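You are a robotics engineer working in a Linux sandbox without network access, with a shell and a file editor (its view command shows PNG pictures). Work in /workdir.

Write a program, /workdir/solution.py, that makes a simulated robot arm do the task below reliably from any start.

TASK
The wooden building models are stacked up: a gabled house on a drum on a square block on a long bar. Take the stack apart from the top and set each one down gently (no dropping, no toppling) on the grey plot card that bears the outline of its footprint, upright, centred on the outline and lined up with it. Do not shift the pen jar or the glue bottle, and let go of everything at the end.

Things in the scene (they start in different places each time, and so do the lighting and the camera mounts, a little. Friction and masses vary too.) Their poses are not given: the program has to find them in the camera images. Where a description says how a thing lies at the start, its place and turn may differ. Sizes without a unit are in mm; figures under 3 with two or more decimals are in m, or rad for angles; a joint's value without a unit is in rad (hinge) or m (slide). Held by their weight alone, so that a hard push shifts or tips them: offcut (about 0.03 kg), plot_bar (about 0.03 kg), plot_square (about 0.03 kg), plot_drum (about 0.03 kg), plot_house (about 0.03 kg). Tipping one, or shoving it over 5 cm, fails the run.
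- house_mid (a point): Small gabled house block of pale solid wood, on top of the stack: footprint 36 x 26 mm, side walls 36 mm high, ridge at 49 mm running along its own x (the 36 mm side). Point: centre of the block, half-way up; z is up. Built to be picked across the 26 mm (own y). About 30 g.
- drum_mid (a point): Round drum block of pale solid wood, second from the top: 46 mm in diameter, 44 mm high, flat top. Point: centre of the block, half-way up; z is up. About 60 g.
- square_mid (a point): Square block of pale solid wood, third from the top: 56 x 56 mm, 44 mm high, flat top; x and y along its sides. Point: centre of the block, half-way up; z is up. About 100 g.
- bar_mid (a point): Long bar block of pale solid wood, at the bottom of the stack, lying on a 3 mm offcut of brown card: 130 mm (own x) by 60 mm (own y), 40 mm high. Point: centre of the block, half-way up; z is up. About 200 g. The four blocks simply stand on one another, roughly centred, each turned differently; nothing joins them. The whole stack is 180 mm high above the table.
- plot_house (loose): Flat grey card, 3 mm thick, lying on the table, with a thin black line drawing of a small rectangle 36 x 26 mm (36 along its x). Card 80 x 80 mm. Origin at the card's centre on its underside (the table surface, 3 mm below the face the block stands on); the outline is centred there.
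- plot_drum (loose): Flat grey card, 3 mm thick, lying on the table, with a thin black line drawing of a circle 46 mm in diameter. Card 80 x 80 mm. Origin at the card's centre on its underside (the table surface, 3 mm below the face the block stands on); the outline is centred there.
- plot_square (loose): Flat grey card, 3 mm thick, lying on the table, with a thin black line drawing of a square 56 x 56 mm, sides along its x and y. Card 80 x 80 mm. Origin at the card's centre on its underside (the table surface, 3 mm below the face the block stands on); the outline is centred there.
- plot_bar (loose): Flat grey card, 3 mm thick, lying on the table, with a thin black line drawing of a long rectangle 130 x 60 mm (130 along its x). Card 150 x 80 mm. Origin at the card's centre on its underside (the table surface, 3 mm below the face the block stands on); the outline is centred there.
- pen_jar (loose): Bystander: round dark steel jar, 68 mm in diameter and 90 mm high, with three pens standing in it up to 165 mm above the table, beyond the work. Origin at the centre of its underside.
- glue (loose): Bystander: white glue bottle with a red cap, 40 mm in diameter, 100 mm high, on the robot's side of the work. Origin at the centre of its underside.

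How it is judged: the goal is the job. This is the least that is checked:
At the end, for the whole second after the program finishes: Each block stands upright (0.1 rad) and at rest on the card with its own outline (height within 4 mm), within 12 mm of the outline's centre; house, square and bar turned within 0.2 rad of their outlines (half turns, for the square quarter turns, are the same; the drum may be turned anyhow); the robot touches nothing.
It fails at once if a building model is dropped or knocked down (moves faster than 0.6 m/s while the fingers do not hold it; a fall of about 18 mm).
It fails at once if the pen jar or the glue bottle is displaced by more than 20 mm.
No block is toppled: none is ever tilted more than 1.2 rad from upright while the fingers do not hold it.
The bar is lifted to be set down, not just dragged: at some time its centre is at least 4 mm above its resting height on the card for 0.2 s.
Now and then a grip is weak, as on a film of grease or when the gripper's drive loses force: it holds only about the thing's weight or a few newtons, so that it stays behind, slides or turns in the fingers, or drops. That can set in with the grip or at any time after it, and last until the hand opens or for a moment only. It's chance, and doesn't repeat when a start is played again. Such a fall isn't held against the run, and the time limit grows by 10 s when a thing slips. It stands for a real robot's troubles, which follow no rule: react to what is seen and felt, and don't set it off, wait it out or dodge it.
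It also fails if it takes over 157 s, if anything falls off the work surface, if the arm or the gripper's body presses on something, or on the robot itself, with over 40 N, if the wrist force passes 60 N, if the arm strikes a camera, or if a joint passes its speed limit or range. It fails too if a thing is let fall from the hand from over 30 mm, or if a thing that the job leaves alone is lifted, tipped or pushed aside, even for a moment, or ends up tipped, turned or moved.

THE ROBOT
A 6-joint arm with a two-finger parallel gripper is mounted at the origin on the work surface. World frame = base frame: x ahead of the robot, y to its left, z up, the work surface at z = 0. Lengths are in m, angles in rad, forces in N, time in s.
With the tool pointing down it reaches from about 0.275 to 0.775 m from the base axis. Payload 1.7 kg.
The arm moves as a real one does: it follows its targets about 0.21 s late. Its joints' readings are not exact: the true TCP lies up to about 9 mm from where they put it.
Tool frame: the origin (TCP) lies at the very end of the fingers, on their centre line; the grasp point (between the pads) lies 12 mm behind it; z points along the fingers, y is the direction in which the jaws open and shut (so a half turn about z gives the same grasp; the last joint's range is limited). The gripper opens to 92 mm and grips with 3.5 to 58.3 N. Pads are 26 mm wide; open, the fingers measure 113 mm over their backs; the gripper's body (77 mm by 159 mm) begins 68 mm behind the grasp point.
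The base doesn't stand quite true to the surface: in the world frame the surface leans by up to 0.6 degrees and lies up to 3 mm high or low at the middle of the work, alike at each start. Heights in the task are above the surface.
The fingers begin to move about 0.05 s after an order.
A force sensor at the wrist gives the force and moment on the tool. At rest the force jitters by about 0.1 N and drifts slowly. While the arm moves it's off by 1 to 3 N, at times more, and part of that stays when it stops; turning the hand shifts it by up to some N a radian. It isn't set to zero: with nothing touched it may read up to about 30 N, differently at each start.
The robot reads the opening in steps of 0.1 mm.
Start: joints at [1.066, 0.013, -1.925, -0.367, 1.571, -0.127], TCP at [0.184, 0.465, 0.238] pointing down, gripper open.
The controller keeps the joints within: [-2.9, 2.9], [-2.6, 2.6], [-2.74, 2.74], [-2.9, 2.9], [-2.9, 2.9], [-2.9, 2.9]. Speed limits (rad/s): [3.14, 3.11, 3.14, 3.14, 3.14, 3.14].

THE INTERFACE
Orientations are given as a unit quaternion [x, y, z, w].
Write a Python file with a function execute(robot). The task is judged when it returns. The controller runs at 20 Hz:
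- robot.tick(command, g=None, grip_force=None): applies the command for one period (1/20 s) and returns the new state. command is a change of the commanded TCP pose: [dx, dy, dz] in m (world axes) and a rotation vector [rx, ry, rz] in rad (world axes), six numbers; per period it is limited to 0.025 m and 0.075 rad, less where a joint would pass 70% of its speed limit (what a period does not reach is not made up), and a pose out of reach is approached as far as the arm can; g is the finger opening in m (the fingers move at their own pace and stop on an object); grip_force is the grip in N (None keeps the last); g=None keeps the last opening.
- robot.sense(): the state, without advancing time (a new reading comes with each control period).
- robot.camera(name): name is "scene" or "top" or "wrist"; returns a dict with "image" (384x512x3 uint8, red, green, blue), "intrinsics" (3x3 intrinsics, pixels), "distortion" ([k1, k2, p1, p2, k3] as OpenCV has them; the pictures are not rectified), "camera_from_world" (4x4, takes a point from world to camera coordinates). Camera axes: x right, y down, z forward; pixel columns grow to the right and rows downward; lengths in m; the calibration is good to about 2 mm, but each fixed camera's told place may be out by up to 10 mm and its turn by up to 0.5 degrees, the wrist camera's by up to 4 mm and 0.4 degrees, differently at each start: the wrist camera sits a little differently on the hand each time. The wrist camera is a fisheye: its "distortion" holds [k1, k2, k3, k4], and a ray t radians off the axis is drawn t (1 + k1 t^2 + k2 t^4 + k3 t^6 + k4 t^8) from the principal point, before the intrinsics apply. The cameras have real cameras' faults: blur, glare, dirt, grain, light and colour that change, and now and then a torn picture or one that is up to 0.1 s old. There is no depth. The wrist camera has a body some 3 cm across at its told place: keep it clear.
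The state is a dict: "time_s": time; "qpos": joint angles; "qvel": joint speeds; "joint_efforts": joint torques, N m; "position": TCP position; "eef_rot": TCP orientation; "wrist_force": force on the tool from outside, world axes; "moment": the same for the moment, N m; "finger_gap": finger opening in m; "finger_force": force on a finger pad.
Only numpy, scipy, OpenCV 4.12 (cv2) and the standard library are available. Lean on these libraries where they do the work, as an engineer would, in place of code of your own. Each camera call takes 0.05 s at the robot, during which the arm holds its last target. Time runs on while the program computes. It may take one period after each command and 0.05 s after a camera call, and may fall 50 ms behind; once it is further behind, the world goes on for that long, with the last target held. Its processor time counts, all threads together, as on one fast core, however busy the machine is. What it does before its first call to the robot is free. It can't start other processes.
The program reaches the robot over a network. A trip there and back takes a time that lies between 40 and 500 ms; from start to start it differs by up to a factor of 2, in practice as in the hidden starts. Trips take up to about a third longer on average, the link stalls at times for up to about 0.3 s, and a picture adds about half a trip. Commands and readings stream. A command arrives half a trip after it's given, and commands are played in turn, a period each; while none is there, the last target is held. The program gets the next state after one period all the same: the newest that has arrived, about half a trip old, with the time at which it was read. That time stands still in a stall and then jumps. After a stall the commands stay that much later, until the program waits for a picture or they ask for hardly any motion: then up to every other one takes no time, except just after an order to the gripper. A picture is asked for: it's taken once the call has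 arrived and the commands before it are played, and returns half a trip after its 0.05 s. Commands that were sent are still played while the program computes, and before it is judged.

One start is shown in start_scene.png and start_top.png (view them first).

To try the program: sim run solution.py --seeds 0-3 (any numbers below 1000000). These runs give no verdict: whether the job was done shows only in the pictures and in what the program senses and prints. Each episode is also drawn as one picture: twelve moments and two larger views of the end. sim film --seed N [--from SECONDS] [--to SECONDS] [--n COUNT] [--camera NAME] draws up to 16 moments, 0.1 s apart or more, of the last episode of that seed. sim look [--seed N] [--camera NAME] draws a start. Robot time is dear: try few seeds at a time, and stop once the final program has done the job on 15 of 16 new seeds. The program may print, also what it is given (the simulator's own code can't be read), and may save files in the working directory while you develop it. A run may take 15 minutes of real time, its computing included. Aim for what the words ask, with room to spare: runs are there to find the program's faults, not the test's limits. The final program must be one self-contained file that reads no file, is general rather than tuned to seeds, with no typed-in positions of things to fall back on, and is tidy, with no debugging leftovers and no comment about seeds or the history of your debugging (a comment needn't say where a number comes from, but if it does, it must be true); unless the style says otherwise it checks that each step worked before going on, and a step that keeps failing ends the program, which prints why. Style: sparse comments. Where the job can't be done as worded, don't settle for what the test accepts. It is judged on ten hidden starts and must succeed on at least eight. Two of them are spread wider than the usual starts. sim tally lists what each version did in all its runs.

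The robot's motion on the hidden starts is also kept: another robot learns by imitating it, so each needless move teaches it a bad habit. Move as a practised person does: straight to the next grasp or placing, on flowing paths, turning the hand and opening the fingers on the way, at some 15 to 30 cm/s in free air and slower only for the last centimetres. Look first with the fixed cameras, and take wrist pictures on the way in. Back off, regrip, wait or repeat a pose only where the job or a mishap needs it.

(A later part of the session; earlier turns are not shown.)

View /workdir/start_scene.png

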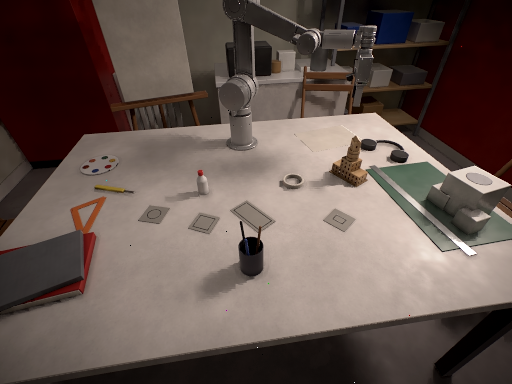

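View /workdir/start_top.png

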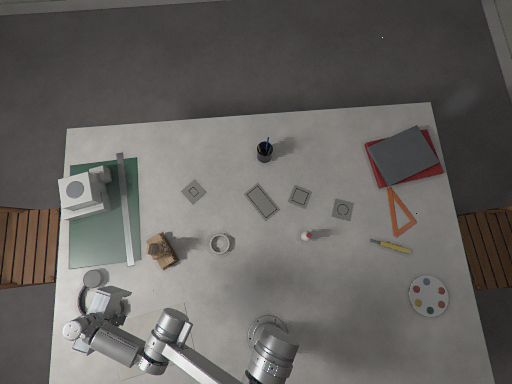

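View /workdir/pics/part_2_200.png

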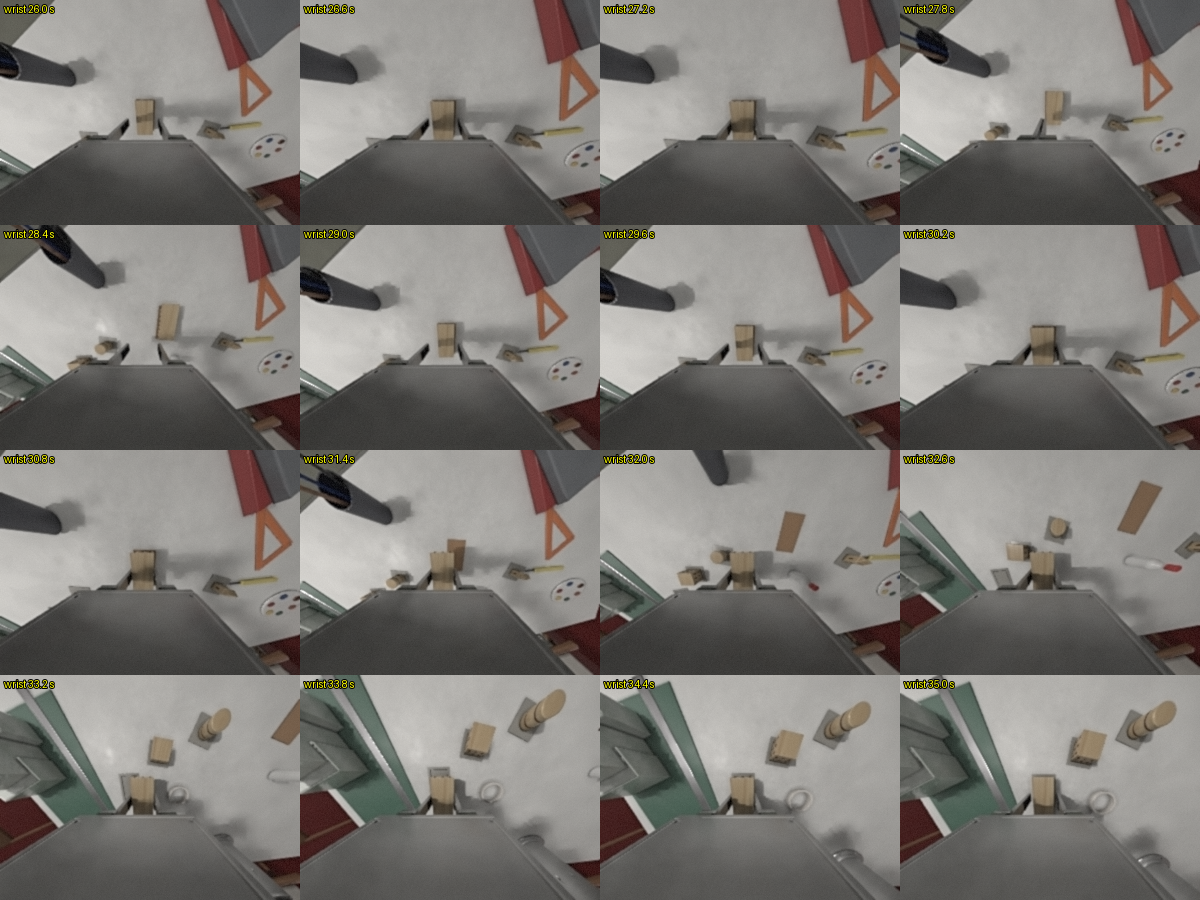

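```bash
cd /workdir && sim run solution.py --seeds 207-210
```

```text
seed 207: ran (34.91 s, 0.2 s of it while the program computed)
  peaks (forces smoothed over 0.04 s; joint_speed as a share of its limit): {'wrist_N': 11.33, 'joint_speed': 0.29}
  printed:
     10.5 s  the house stands 2.0 mm and 0.01 rad off its outline
     19.2 s  the drum stands 0.4 mm and 0.00 rad off its outline
     25.7 s  the square stands 1.9 mm and 0.01 rad off its outline
     32.4 s  the bar stands 1.2 mm and 0.01 rad off its outline
seed 208: ran (31.63 s, 0.1 s of it while the program computed)
  peaks (forces smoothed over 0.04 s; joint_speed as a share of its limit): {'wrist_N': 13.27, 'joint_speed': 0.43}
  printed:
      7.9 s  the house stands 1.9 mm and 0.01 rad off its outline
     14.9 s  the drum stands 1.0 mm and 0.00 rad off its outline
     22.2 s  the square stands 0.5 mm and 0.01 rad off its outline
     29.3 s  the bar stands 2.3 mm and 0.02 rad off its outline
seed 209: ran (34.5 s, 0.17 s of it while the program computed)
  peaks (forces smoothed over 0.04 s; joint_speed as a share of its limit): {'wrist_N': 16.88, 'joint_speed': 0.48}
  printed:
      7.7 s  the house stands 2.2 mm and 0.01 rad off its outline
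     15.7 s  the drum stands 0.6 mm and 0.00 rad off its outline
     24.1 s  the square stands 0.8 mm and 0.01 rad off its outline
     32.2 s  the bar stands 0.7 mm and 0.01 rad off its outline
seed 210: ran (36.87 s, 0.15 s of it while the program computed)
  peaks (forces smoothed over 0.04 s; joint_speed as a share of its limit): {'wrist_N': 11.25, 'joint_speed': 0.43}
  printed:
      6.9 s  the house stands 1.1 mm and 0.01 rad off its outline
     10.5 s  drum: the grip is weak
     16.5 s  the drum stands 1.7 mm and 0.00 rad off its outline
     25.1 s  the square stands 0.7 mm and 0.01 rad off its outline
     34.6 s  the bar stands 0.4 mm and 0.00 rad off its outline
seed 207 drawn, picture: /workdir/pics/film_96_207.png
seed 208 drawn, picture: /workdir/pics/film_96_208.png
seed 209 drawn, picture: /workdir/pics/film_96_209.png
seed 210 drawn, picture: /workdir/pics/film_96_210.png
4 run
```

```bash
cd /workdir && sim run solution.py --seeds 211-214
```

```text
seed 211: ran (31.59 s, 0.07 s of it while the program computed)
  peaks (forces smoothed over 0.04 s; joint_speed as a share of its limit): {'wrist_N': 16.14, 'joint_speed': 0.42}
  printed:
      7.1 s  the house stands 0.9 mm and 0.00 rad off its outline
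     14.0 s  the drum stands 0.1 mm and 0.00 rad off its outline
     20.8 s  the square stands 0.7 mm and 0.02 rad off its outline
     29.3 s  the bar stands 3.0 mm and 0.00 rad off its outline
seed 212: ran (36.48 s)
  peaks (forces smoothed over 0.04 s; joint_speed as a share of its limit): {'wrist_N': 16.87, 'joint_speed': 0.35}
  printed:
      8.9 s  the house stands 2.1 mm and 0.00 rad off its outline
     15.4 s  the drum stands 0.9 mm and 0.00 rad off its outline
     24.8 s  the square stands 0.2 mm and 0.01 rad off its outline
     34.2 s  the bar stands 0.7 mm and 0.00 rad off its outline
seed 213: ran (35.48 s, 0.05 s of it while the program computed)
  peaks (forces smoothed over 0.04 s; joint_speed as a share of its limit): {'wrist_N': 11.73, 'joint_speed': 0.3}
  printed:
      8.8 s  the house stands 0.2 mm and 0.01 rad off its outline
     16.7 s  the drum stands 0.4 mm and 0.00 rad off its outline
     25.6 s  the square stands 0.3 mm and 0.01 rad off its outline
     33.3 s  the bar stands 0.5 mm and 0.00 rad off its outline
seed 214: ran (32.65 s, 0.1 s of it while the program computed)
  peaks (forces smoothed over 0.04 s; joint_speed as a share of its limit): {'wrist_N': 15.09, 'joint_speed': 0.42}
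  printed:
      7.9 s  the house stands 1.6 mm and 0.04 rad off its outline
     15.0 s  the drum stands 2.1 mm and 0.00 rad off its outline
     22.8 s  the square stands 1.0 mm and 0.01 rad off its outline
     30.4 s  the bar stands 0.3 mm and 0.00 rad off its outline
seed 211 drawn, picture: /workdir/pics/film_100_211.png
seed 212 drawn, picture: /workdir/pics/film_100_212.png
seed 213 drawn, picture: /workdir/pics/film_100_213.png
seed 214 drawn, picture: /workdir/pics/film_100_214.png
4 run
```

```bash
cd /workdir && sim run solution.py --seeds 215-219
```

```text
seed 215: ran (36.98 s, 0.15 s of it while the program computed)
  peaks (forces smoothed over 0.04 s; joint_speed as a share of its limit): {'wrist_N': 21.74, 'joint_speed': 0.37}
  printed:
      7.5 s  the house stands 1.9 mm and 0.02 rad off its outline
     14.1 s  the drum stands 2.3 mm and 0.00 rad off its outline
     21.4 s  the square stands 0.3 mm and 0.01 rad off its outline
     26.4 s  bar: it slipped out of the fingers
     28.9 s  bar: the fingers met something
     34.8 s  the bar stands 0.1 mm and 0.01 rad off its outline
seed 216: ran (35.56 s, 0.07 s of it while the program computed)
  peaks (forces smoothed over 0.04 s; joint_speed as a share of its limit): {'wrist_N': 12.8, 'joint_speed': 0.5}
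  printed:
      7.2 s  the house stands 0.5 mm and 0.01 rad off its outline
     15.9 s  the drum stands 0.5 mm and 0.00 rad off its outline
     25.5 s  the square stands 0.8 mm and 0.01 rad off its outline
     33.2 s  the bar stands 0.9 mm and 0.01 rad off its outline
seed 217: ran (37.54 s, 0.16 s of it while the program computed)
  peaks (forces smoothed over 0.04 s; joint_speed as a share of its limit): {'wrist_N': 16.17, 'joint_speed': 0.27}
  printed:
      8.6 s  the house stands 3.7 mm and 0.04 rad off its outline
     17.1 s  the drum stands 0.8 mm and 0.00 rad off its outline
     25.1 s  the square stands 1.1 mm and 0.01 rad off its outline
     35.3 s  the bar stands 0.5 mm and 0.01 rad off its outline
seed 218: ran (31.2 s, 0.07 s of it while the program computed)
  peaks (forces smoothed over 0.04 s; joint_speed as a share of its limit): {'wrist_N': 10.28, 'joint_speed': 0.46}
  printed:
      8.7 s  the house stands 0.9 mm and 0.00 rad off its outline
     15.3 s  the drum stands 0.5 mm and 0.00 rad off its outline
     22.5 s  the square stands 1.3 mm and 0.01 rad off its outline
     28.9 s  the bar stands 0.5 mm and 0.01 rad off its outline
seed 219: ran (31.15 s, 0.13 s of it while the program computed)
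  peaks (forces smoothed over 0.04 s; joint_speed as a share of its limit): {'wrist_N': 10.94, 'joint_speed': 0.39}
  printed:
      8.4 s  the house stands 0.4 mm and 0.00 rad off its outline
     14.5 s  the drum stands 1.8 mm and 0.00 rad off its outline
     21.3 s  the square stands 0.9 mm and 0.00 rad off its outline
     28.9 s  the bar stands 0.9 mm and 0.00 rad off its outline
seed 215 drawn, picture: /workdir/pics/film_105_215.png
seed 216 drawn, picture: /workdir/pics/film_105_216.png
seed 217 drawn, picture: /workdir/pics/film_105_217.png
seed 218 drawn, picture: /workdir/pics/film_105_218.png
seed 219 drawn, picture: /workdir/pics/film_105_219.png
5 run
```

```bash
cd /workdir && python3 - <<'E'
import cv2,glob,numpy as np
rows=[]
for s in range(204,220):
    im=cv2.imread(glob.glob(f'pics/film_*_{s}.png')[-1])
    a=cv2.resize(im[675:975,60:560],(400,240),interpolation=cv2.INTER_AREA)
    b=im[815:1015,730:1090]; b=cv2.resize(b,(432,240),interpolation=cv2.INTER_CUBIC)
    t=np.hstack([a,b]); cv2.putText(t,str(s),(5,230),0,0.7,(0,255,255),2); rows.append(t)
for k in (0,1): cv2.imwrite(f'pics/end{k}.png',np.vstack([np.hstack(rows[i:i+2]) for i in range(8*k,8*k+8,2)]))
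E
sim film --seed 215 --from 24.5 --to 32 --n 16 --camera wrist; sim tally | tail -15; md5sum solution.py
```

View /workdir/pics/end0.png

View /workdir/pics/end1.png

```text
picture: /workdir/pics/part_3_215.png
versions 1-5: 23 runs
version 6, dev.py: 1 runs, on seeds 16; peak wrist force 19 N, highest fall 0 mm, largest shift of a thing to be left alone 0 mm
version 7, dev.py: 4 runs, on seeds 0-3; peak wrist force 22 N, highest fall 0 mm, largest shift of a thing to be left alone 0 mm
version 8, dev.py: 4 runs, on seeds 4-7; peak wrist force 18 N, highest fall 0 mm, largest shift of a thing to be left alone 1 mm
version 9, dev.py: 2 runs, on seeds 8-9; peak wrist force 42 N, highest fall 112 mm, largest shift of a thing to be left alone 24 mm
version 10, dev.py: 4 runs, on seeds 9-12; peak wrist force 15 N, highest fall 164 mm, largest shift of a thing to be left alone 0 mm
version 11, dev.py: 3 runs, on seeds 9,11-12; peak wrist force 16 N, highest fall 130 mm, largest shift of a thing to be left alone 0 mm
version 12, dev.py: 2 runs, on seeds 9,12; peak wrist force 61 N, highest fall 131 mm, largest shift of a thing to be left alone 2 mm
version 13, dev.py: 2 runs, on seeds 8,12; peak wrist force 17 N, highest fall 139 mm, largest shift of a thing to be left alone 0 mm
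version 14, dev.py: 3 runs, on seeds 8,13-14; peak wrist force 23 N, highest fall 105 mm, largest shift of a thing to be left alone 2 mm
version 15, grab.py: 36 runs, on seeds 100-135; peak wrist force 0 N, highest fall 0 mm, largest shift of a thing to be left alone 0 mm
version 16, solution.py: 4 runs, on seeds 200-203; peak wrist force 21 N, highest fall 0 mm, largest shift of a thing to be left alone 0 mm
version 17, solution.py as it stands: 17 runs, on seeds 200,204-219; peak wrist force 22 N, highest fall 2 mm, largest shift of a thing to be left alone 21 mm
43fa322dd01f5dd2845dfb29e22f2ba7  solution.py
```

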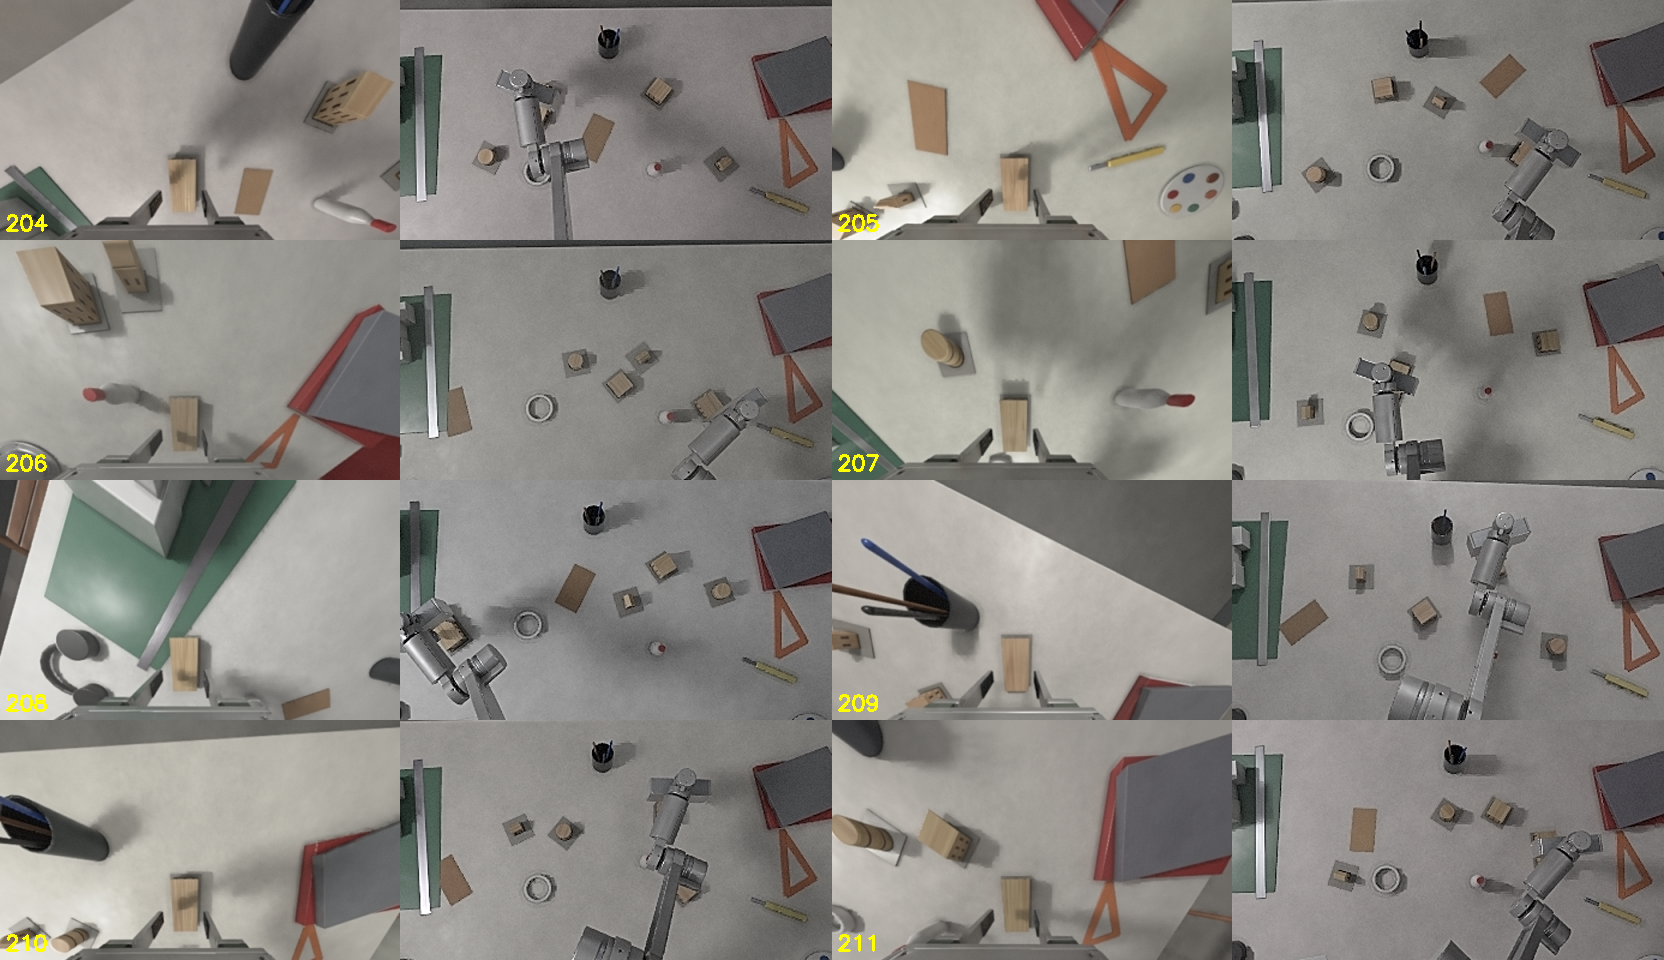

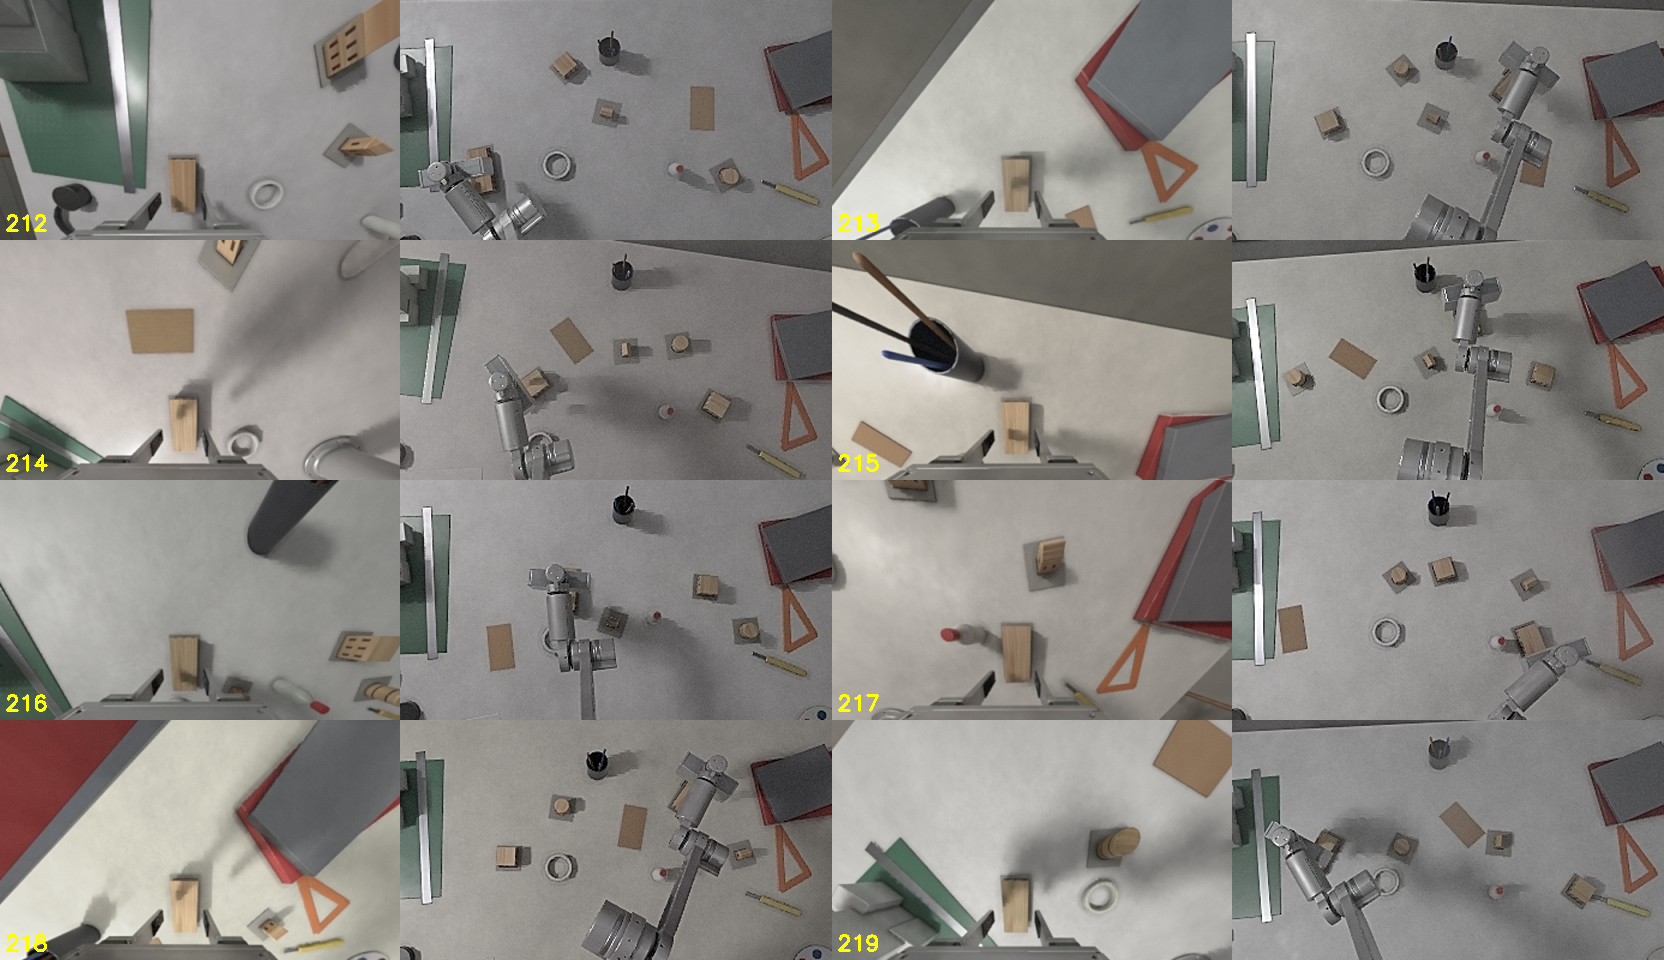

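View /workdir/pics/part_3_215.png

```bash
cd /workdir && sim tally --help; sim --help; sim film --seed 215 --from 24.5 --to 32 --n 16 --camera top
```

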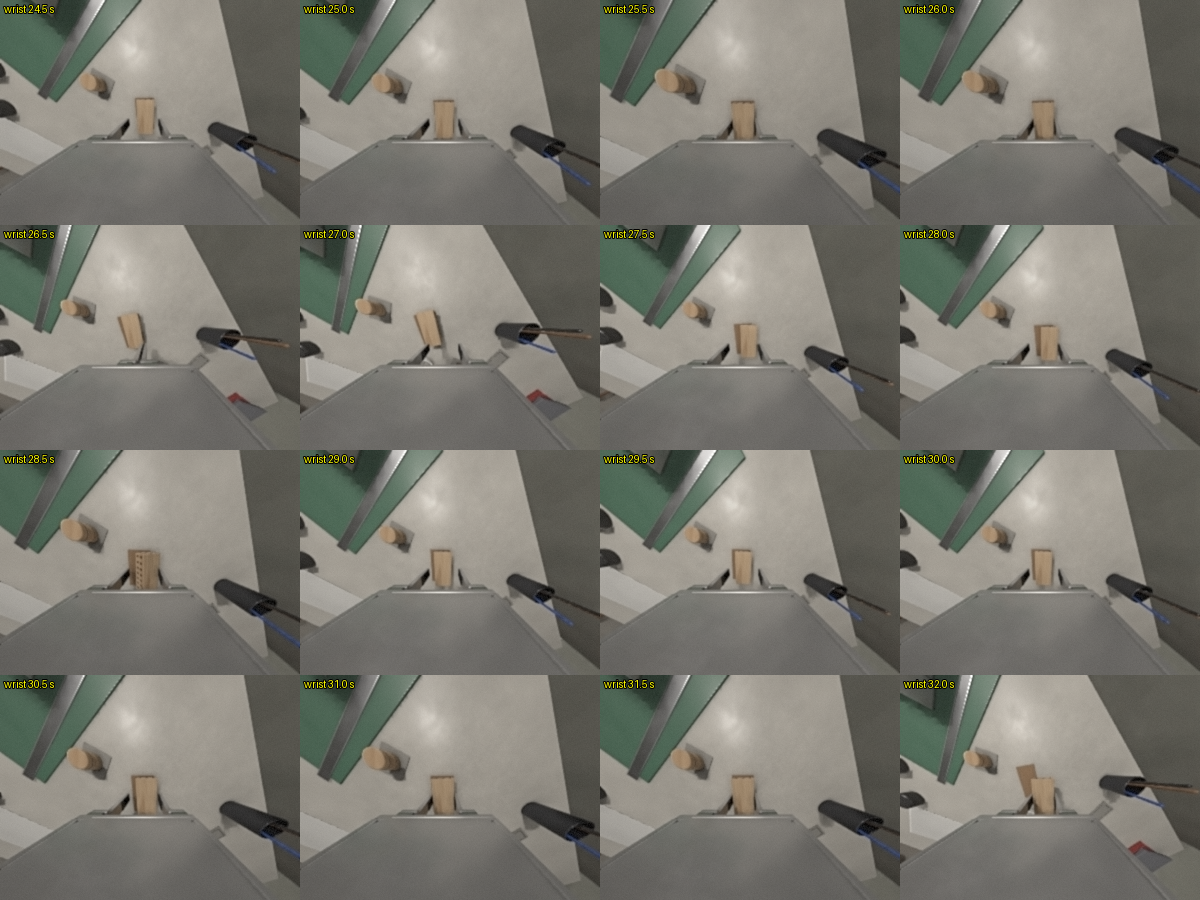

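```text
usage: sim tally [-h] [program]

positional arguments:
  program

options:
  -h, --help  show this help message and exit
usage: sim [-h] {run,look,film,tally} ...

positional arguments:
  {run,look,film,tally}

options:
  -h, --help            show this help message and exit
picture: /workdir/pics/part_4_215.png
```

```bash
cd /workdir && sim film --seed 215 --from 25.6 --to 27.1 --n 16 --camera wrist;  sim film --seed 215 --from 27.7 --to 29.2 --n 16 --camera wrist; python3 - <<'E'
import cv2,glob,numpy as np
im=cv2.imread('pics/part_4_215.png'); print(im.shape)
t=[cv2.resize(im[r*225+50:r*225+125,c*300+70:c*300+170],(400,300),interpolation=cv2.INTER_CUBIC) for r in range(4) for c in range(4)]
cv2.imwrite('pics/z.png',np.vstack([np.hstack(t[i:i+4]) for i in range(0,16,4)]))
for n,o in ((5,'z2'),(6,'z3')):
    im=cv2.imread(f'pics/part_{n}_215.png')
    t=[cv2.resize(im[r*225+75:r*225+150,c*300+95:c*300+195],(320,240),interpolation=cv2.INTER_CUBIC) for r in range(4) for c in range(4)]
    cv2.imwrite(f'pics/{o}.png',np.vstack([np.hstack(t[i:i+4]) for i in range(0,16,4)]))
E
```

View /workdir/pics/z2.png

View /workdir/pics/z3.png

View /workdir/pics/z.png

```text
picture: /workdir/pics/part_5_215.png
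picture: /workdir/pics/part_6_215.png
(900, 1200, 3)
```

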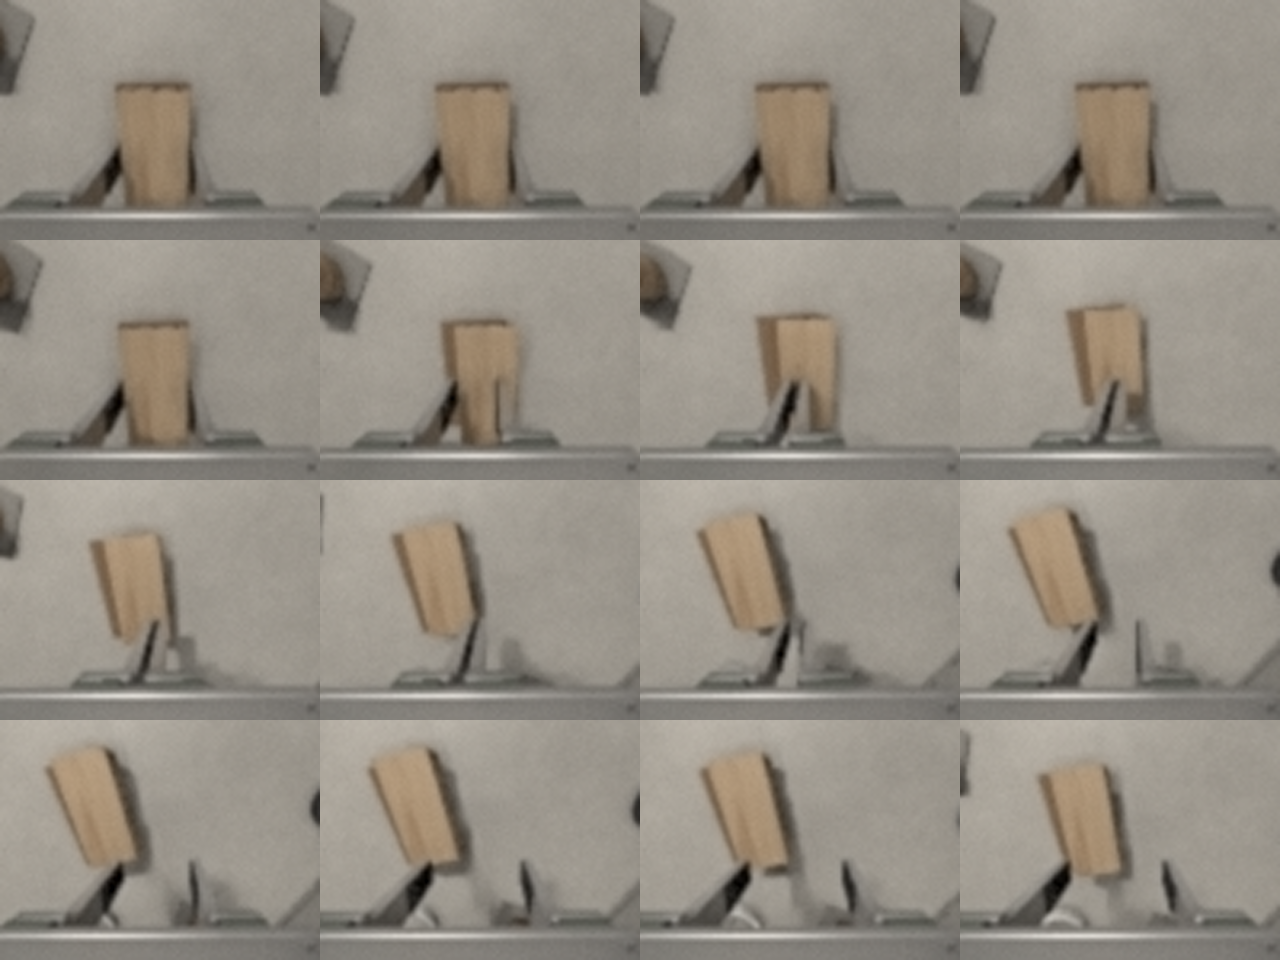

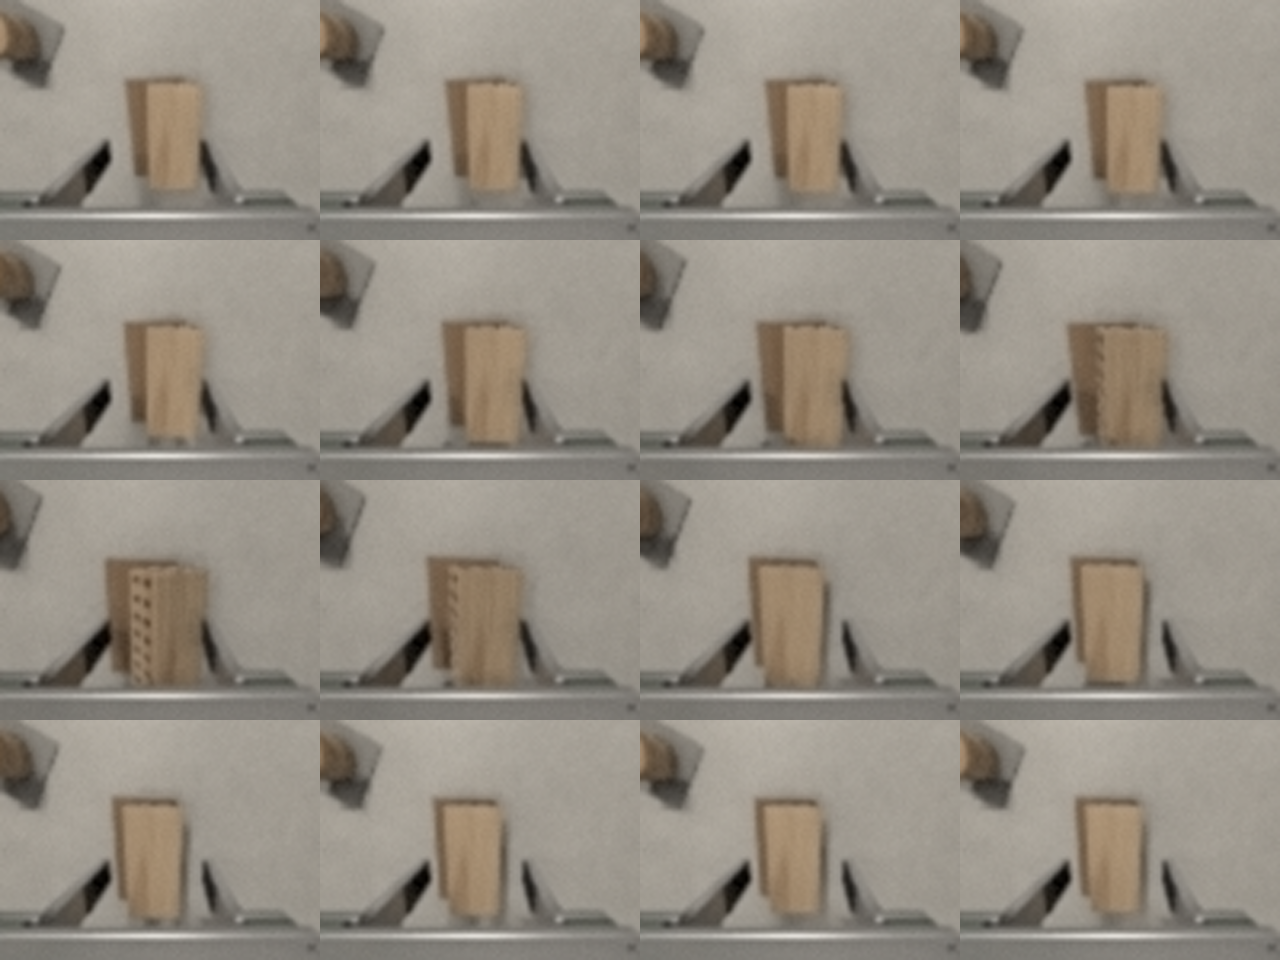

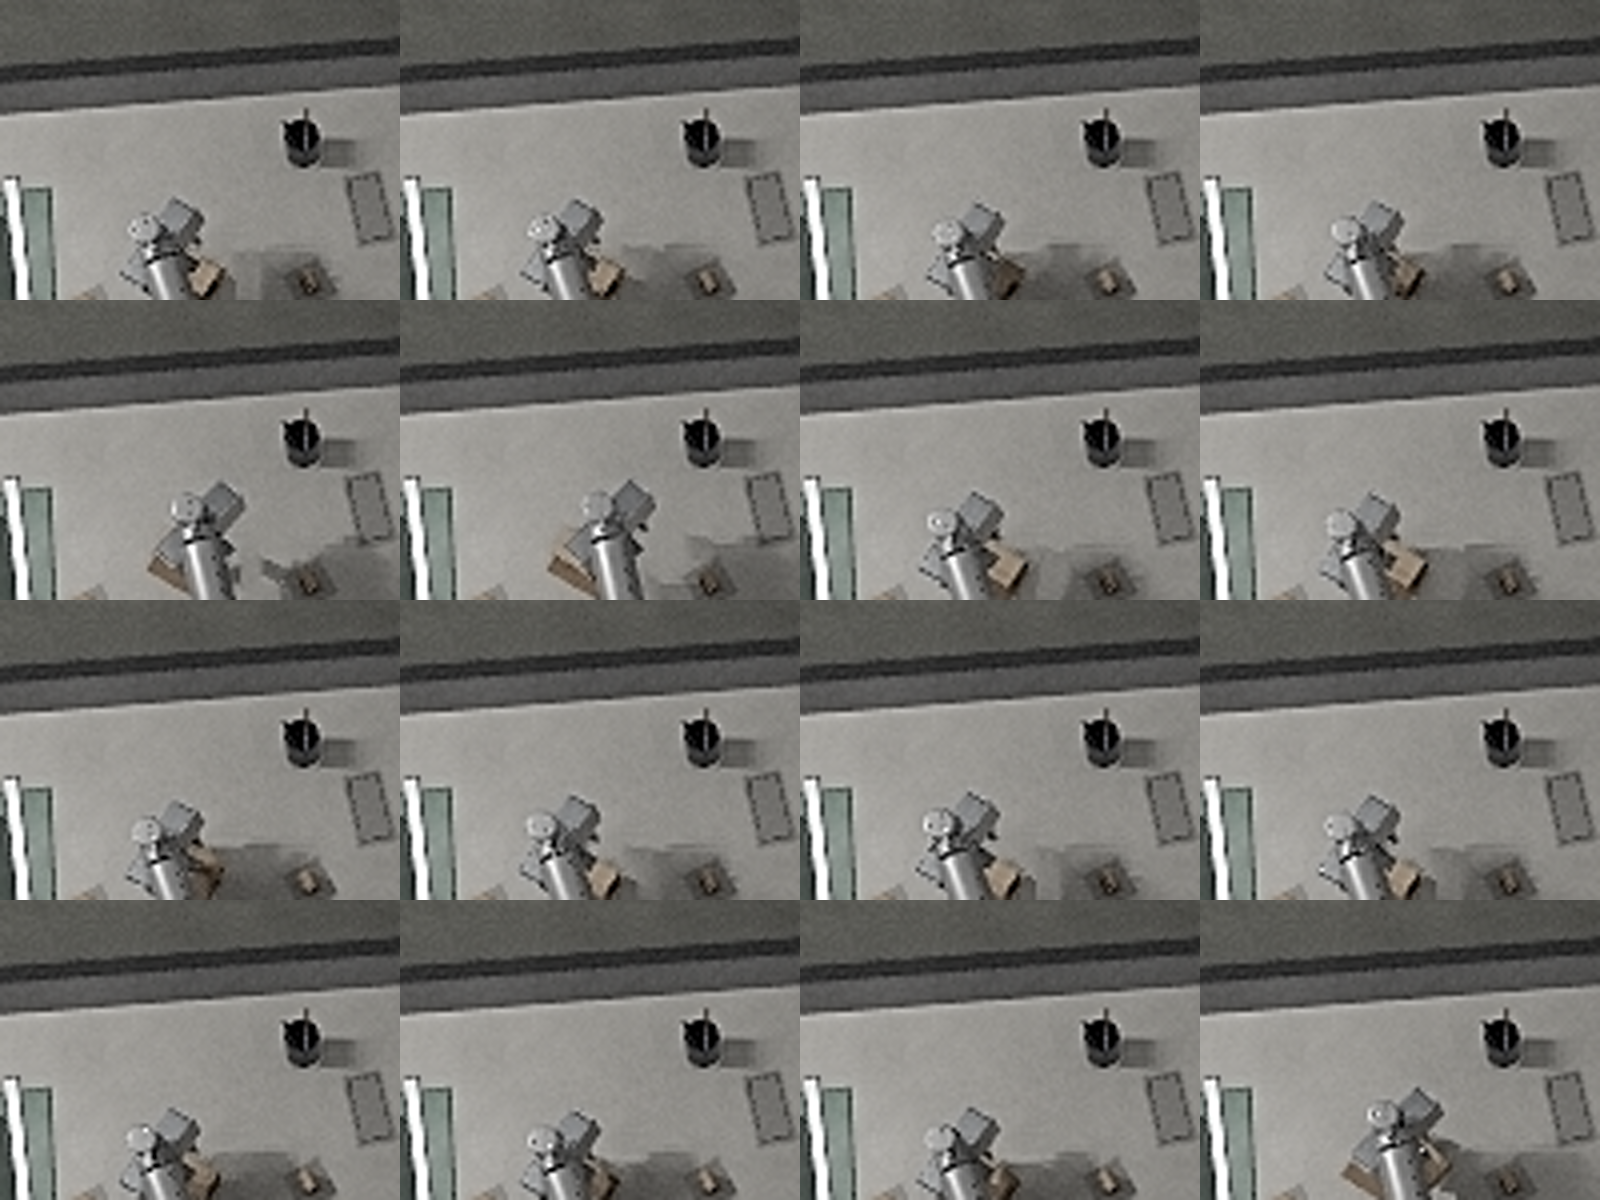

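```bash
cd /workdir && for s in 200 $(seq 204 219); do sim film --seed $s --n 2 --camera top; done; python3 -c "
import cv2;print(cv2.imread('pics/part_7_200.png').shape)"
```

```text
picture: /workdir/pics/part_7_200.png
picture: /workdir/pics/part_8_204.png
picture: /workdir/pics/part_9_205.png
picture: /workdir/pics/part_10_206.png
picture: /workdir/pics/part_11_207.png
picture: /workdir/pics/part_12_208.png
picture: /workdir/pics/part_13_209.png
picture: /workdir/pics/part_14_210.png
picture: /workdir/pics/part_15_211.png
picture: /workdir/pics/part_16_212.png
picture: /workdir/pics/part_17_213.png
picture: /workdir/pics/part_18_214.png
picture: /workdir/pics/part_19_215.png
picture: /workdir/pics/part_20_216.png
picture: /workdir/pics/part_21_217.png
picture: /workdir/pics/part_22_218.png
picture: /workdir/pics/part_23_219.png
(450, 1200, 3)
```

```bash
cd /workdir && python3 - <<'E'
import cv2,glob,numpy as np
t=[]
for n,s in zip(range(7,24),[200]+list(range(204,220))):
    im=cv2.imread(f'pics/part_{n}_{s}.png'); a,b=(cv2.cvtColor(x,cv2.COLOR_BGR2GRAY) for x in (im[:,:600],im[:,600:]))
    o=np.dstack([b,b,a])[130:340,110:490]; o=cv2.resize(cv2.convertScaleAbs(o,alpha=1.3),None,fx=1.7,fy=1.7,interpolation=cv2.INTER_CUBIC)
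    cv2.putText(o,str(s),(5,25),0,0.8,(0,255,255),2); t.append(o)
t.append(t[-1]*0)
for k in (0,1): cv2.imwrite(f'pics/end{k}.png',np.vstack([np.hstack(t[i:i+3]) for i in range(9*k,9*k+9,3)]))
E
```

View /workdir/pics/end0.png

View /workdir/pics/end1.png

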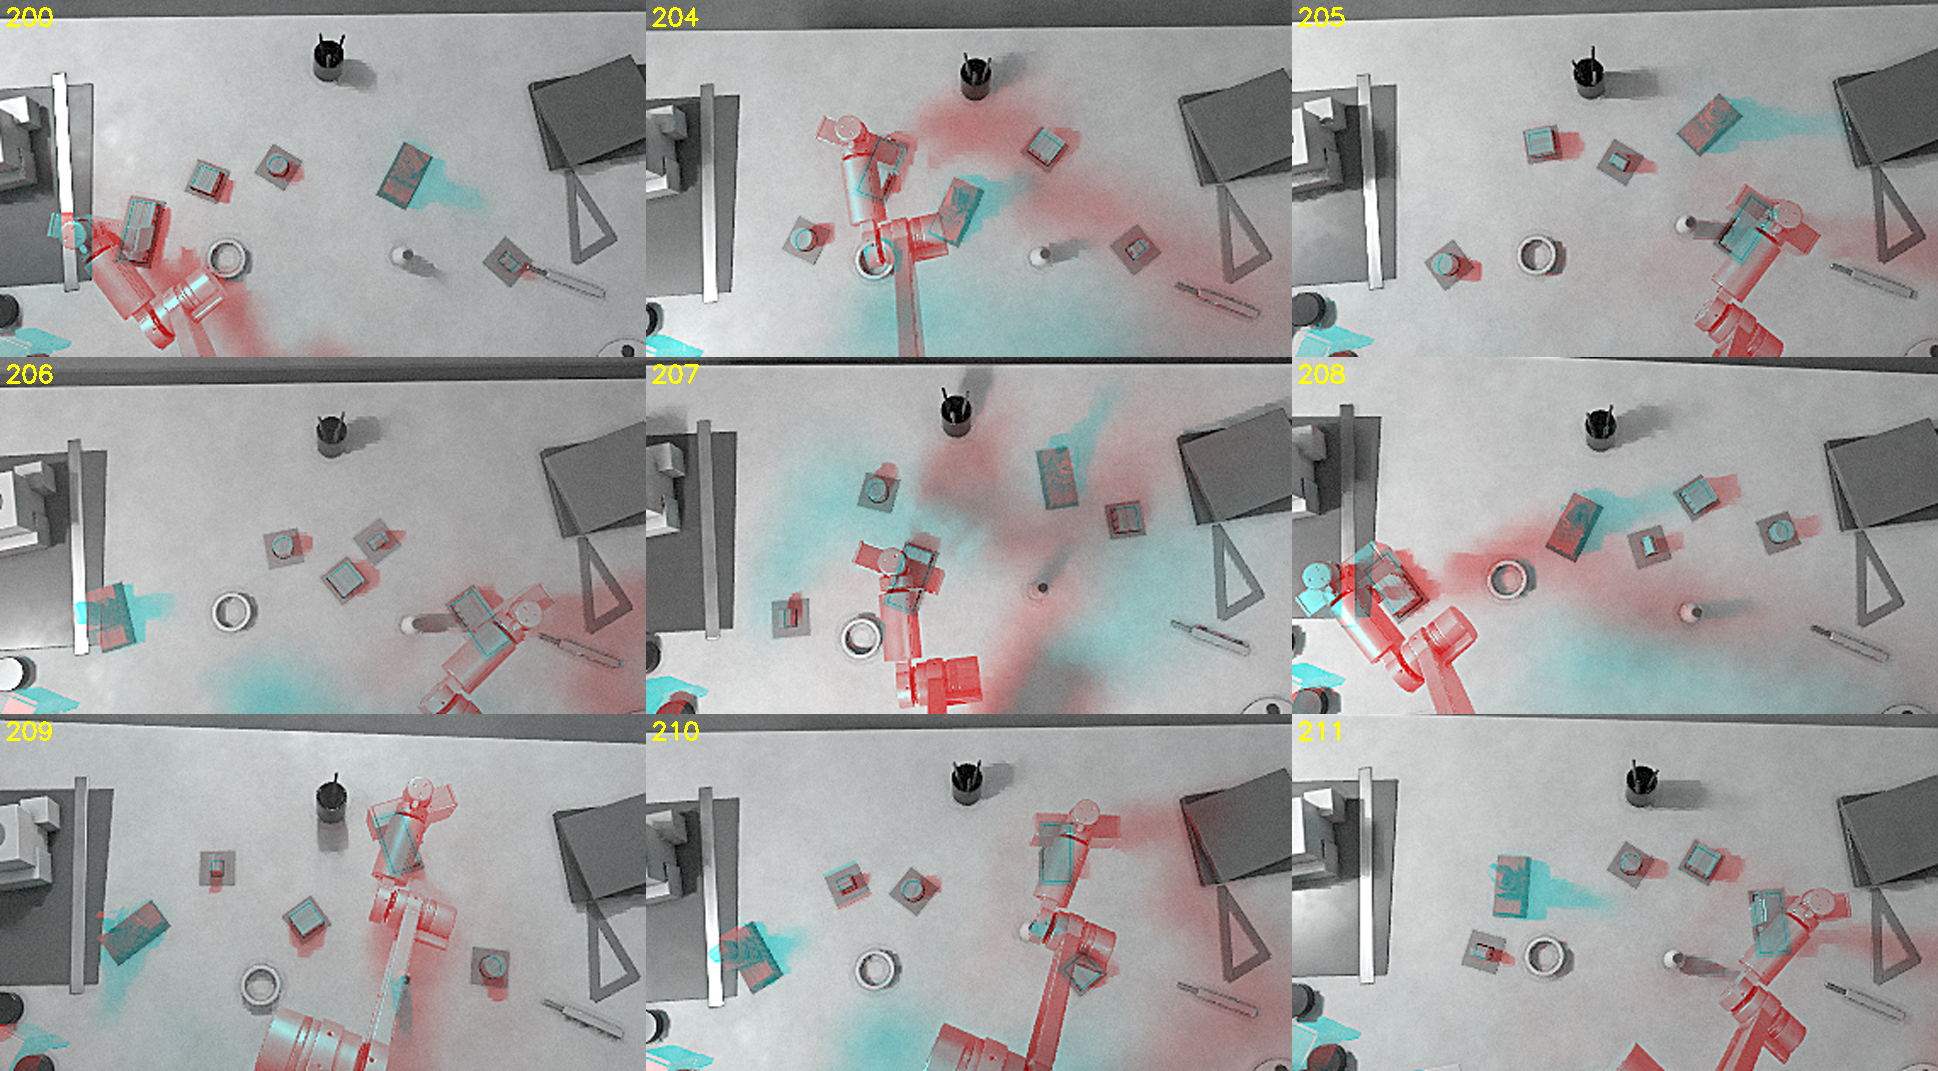

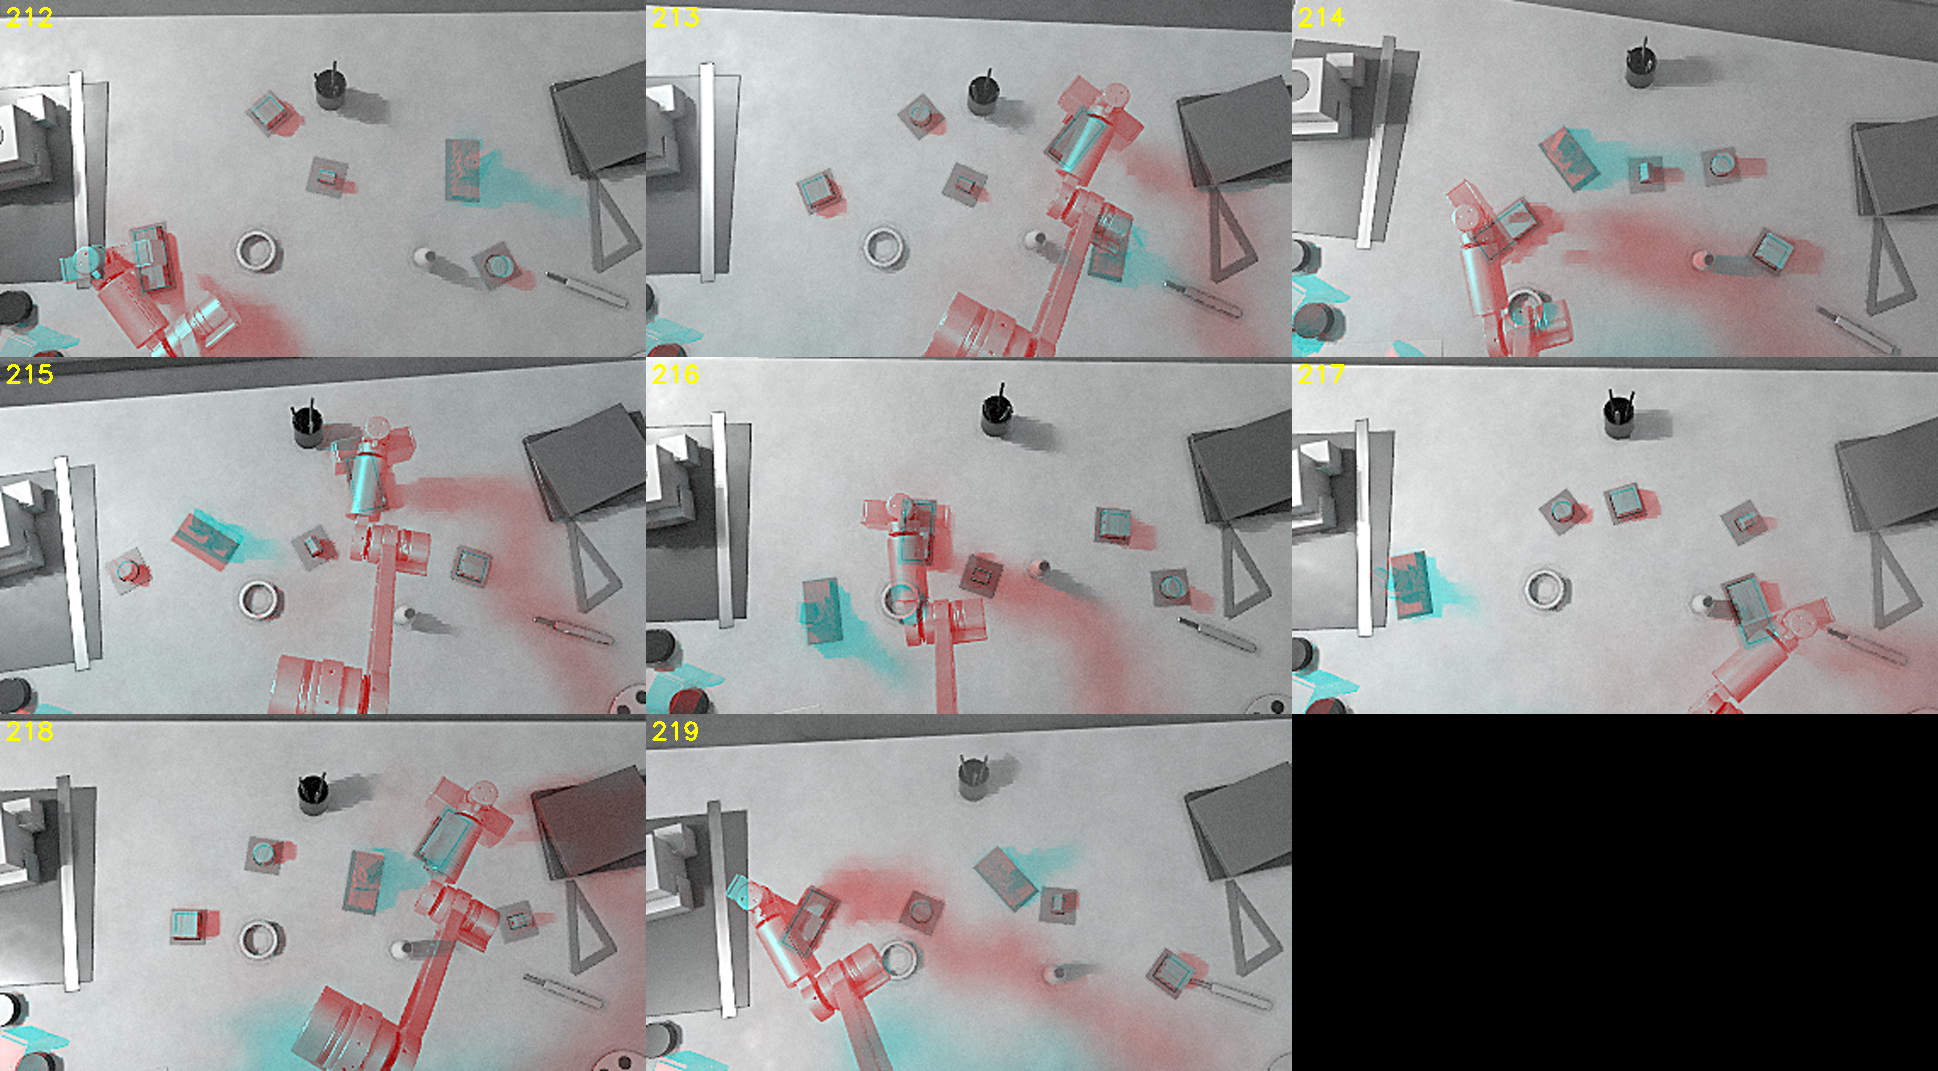

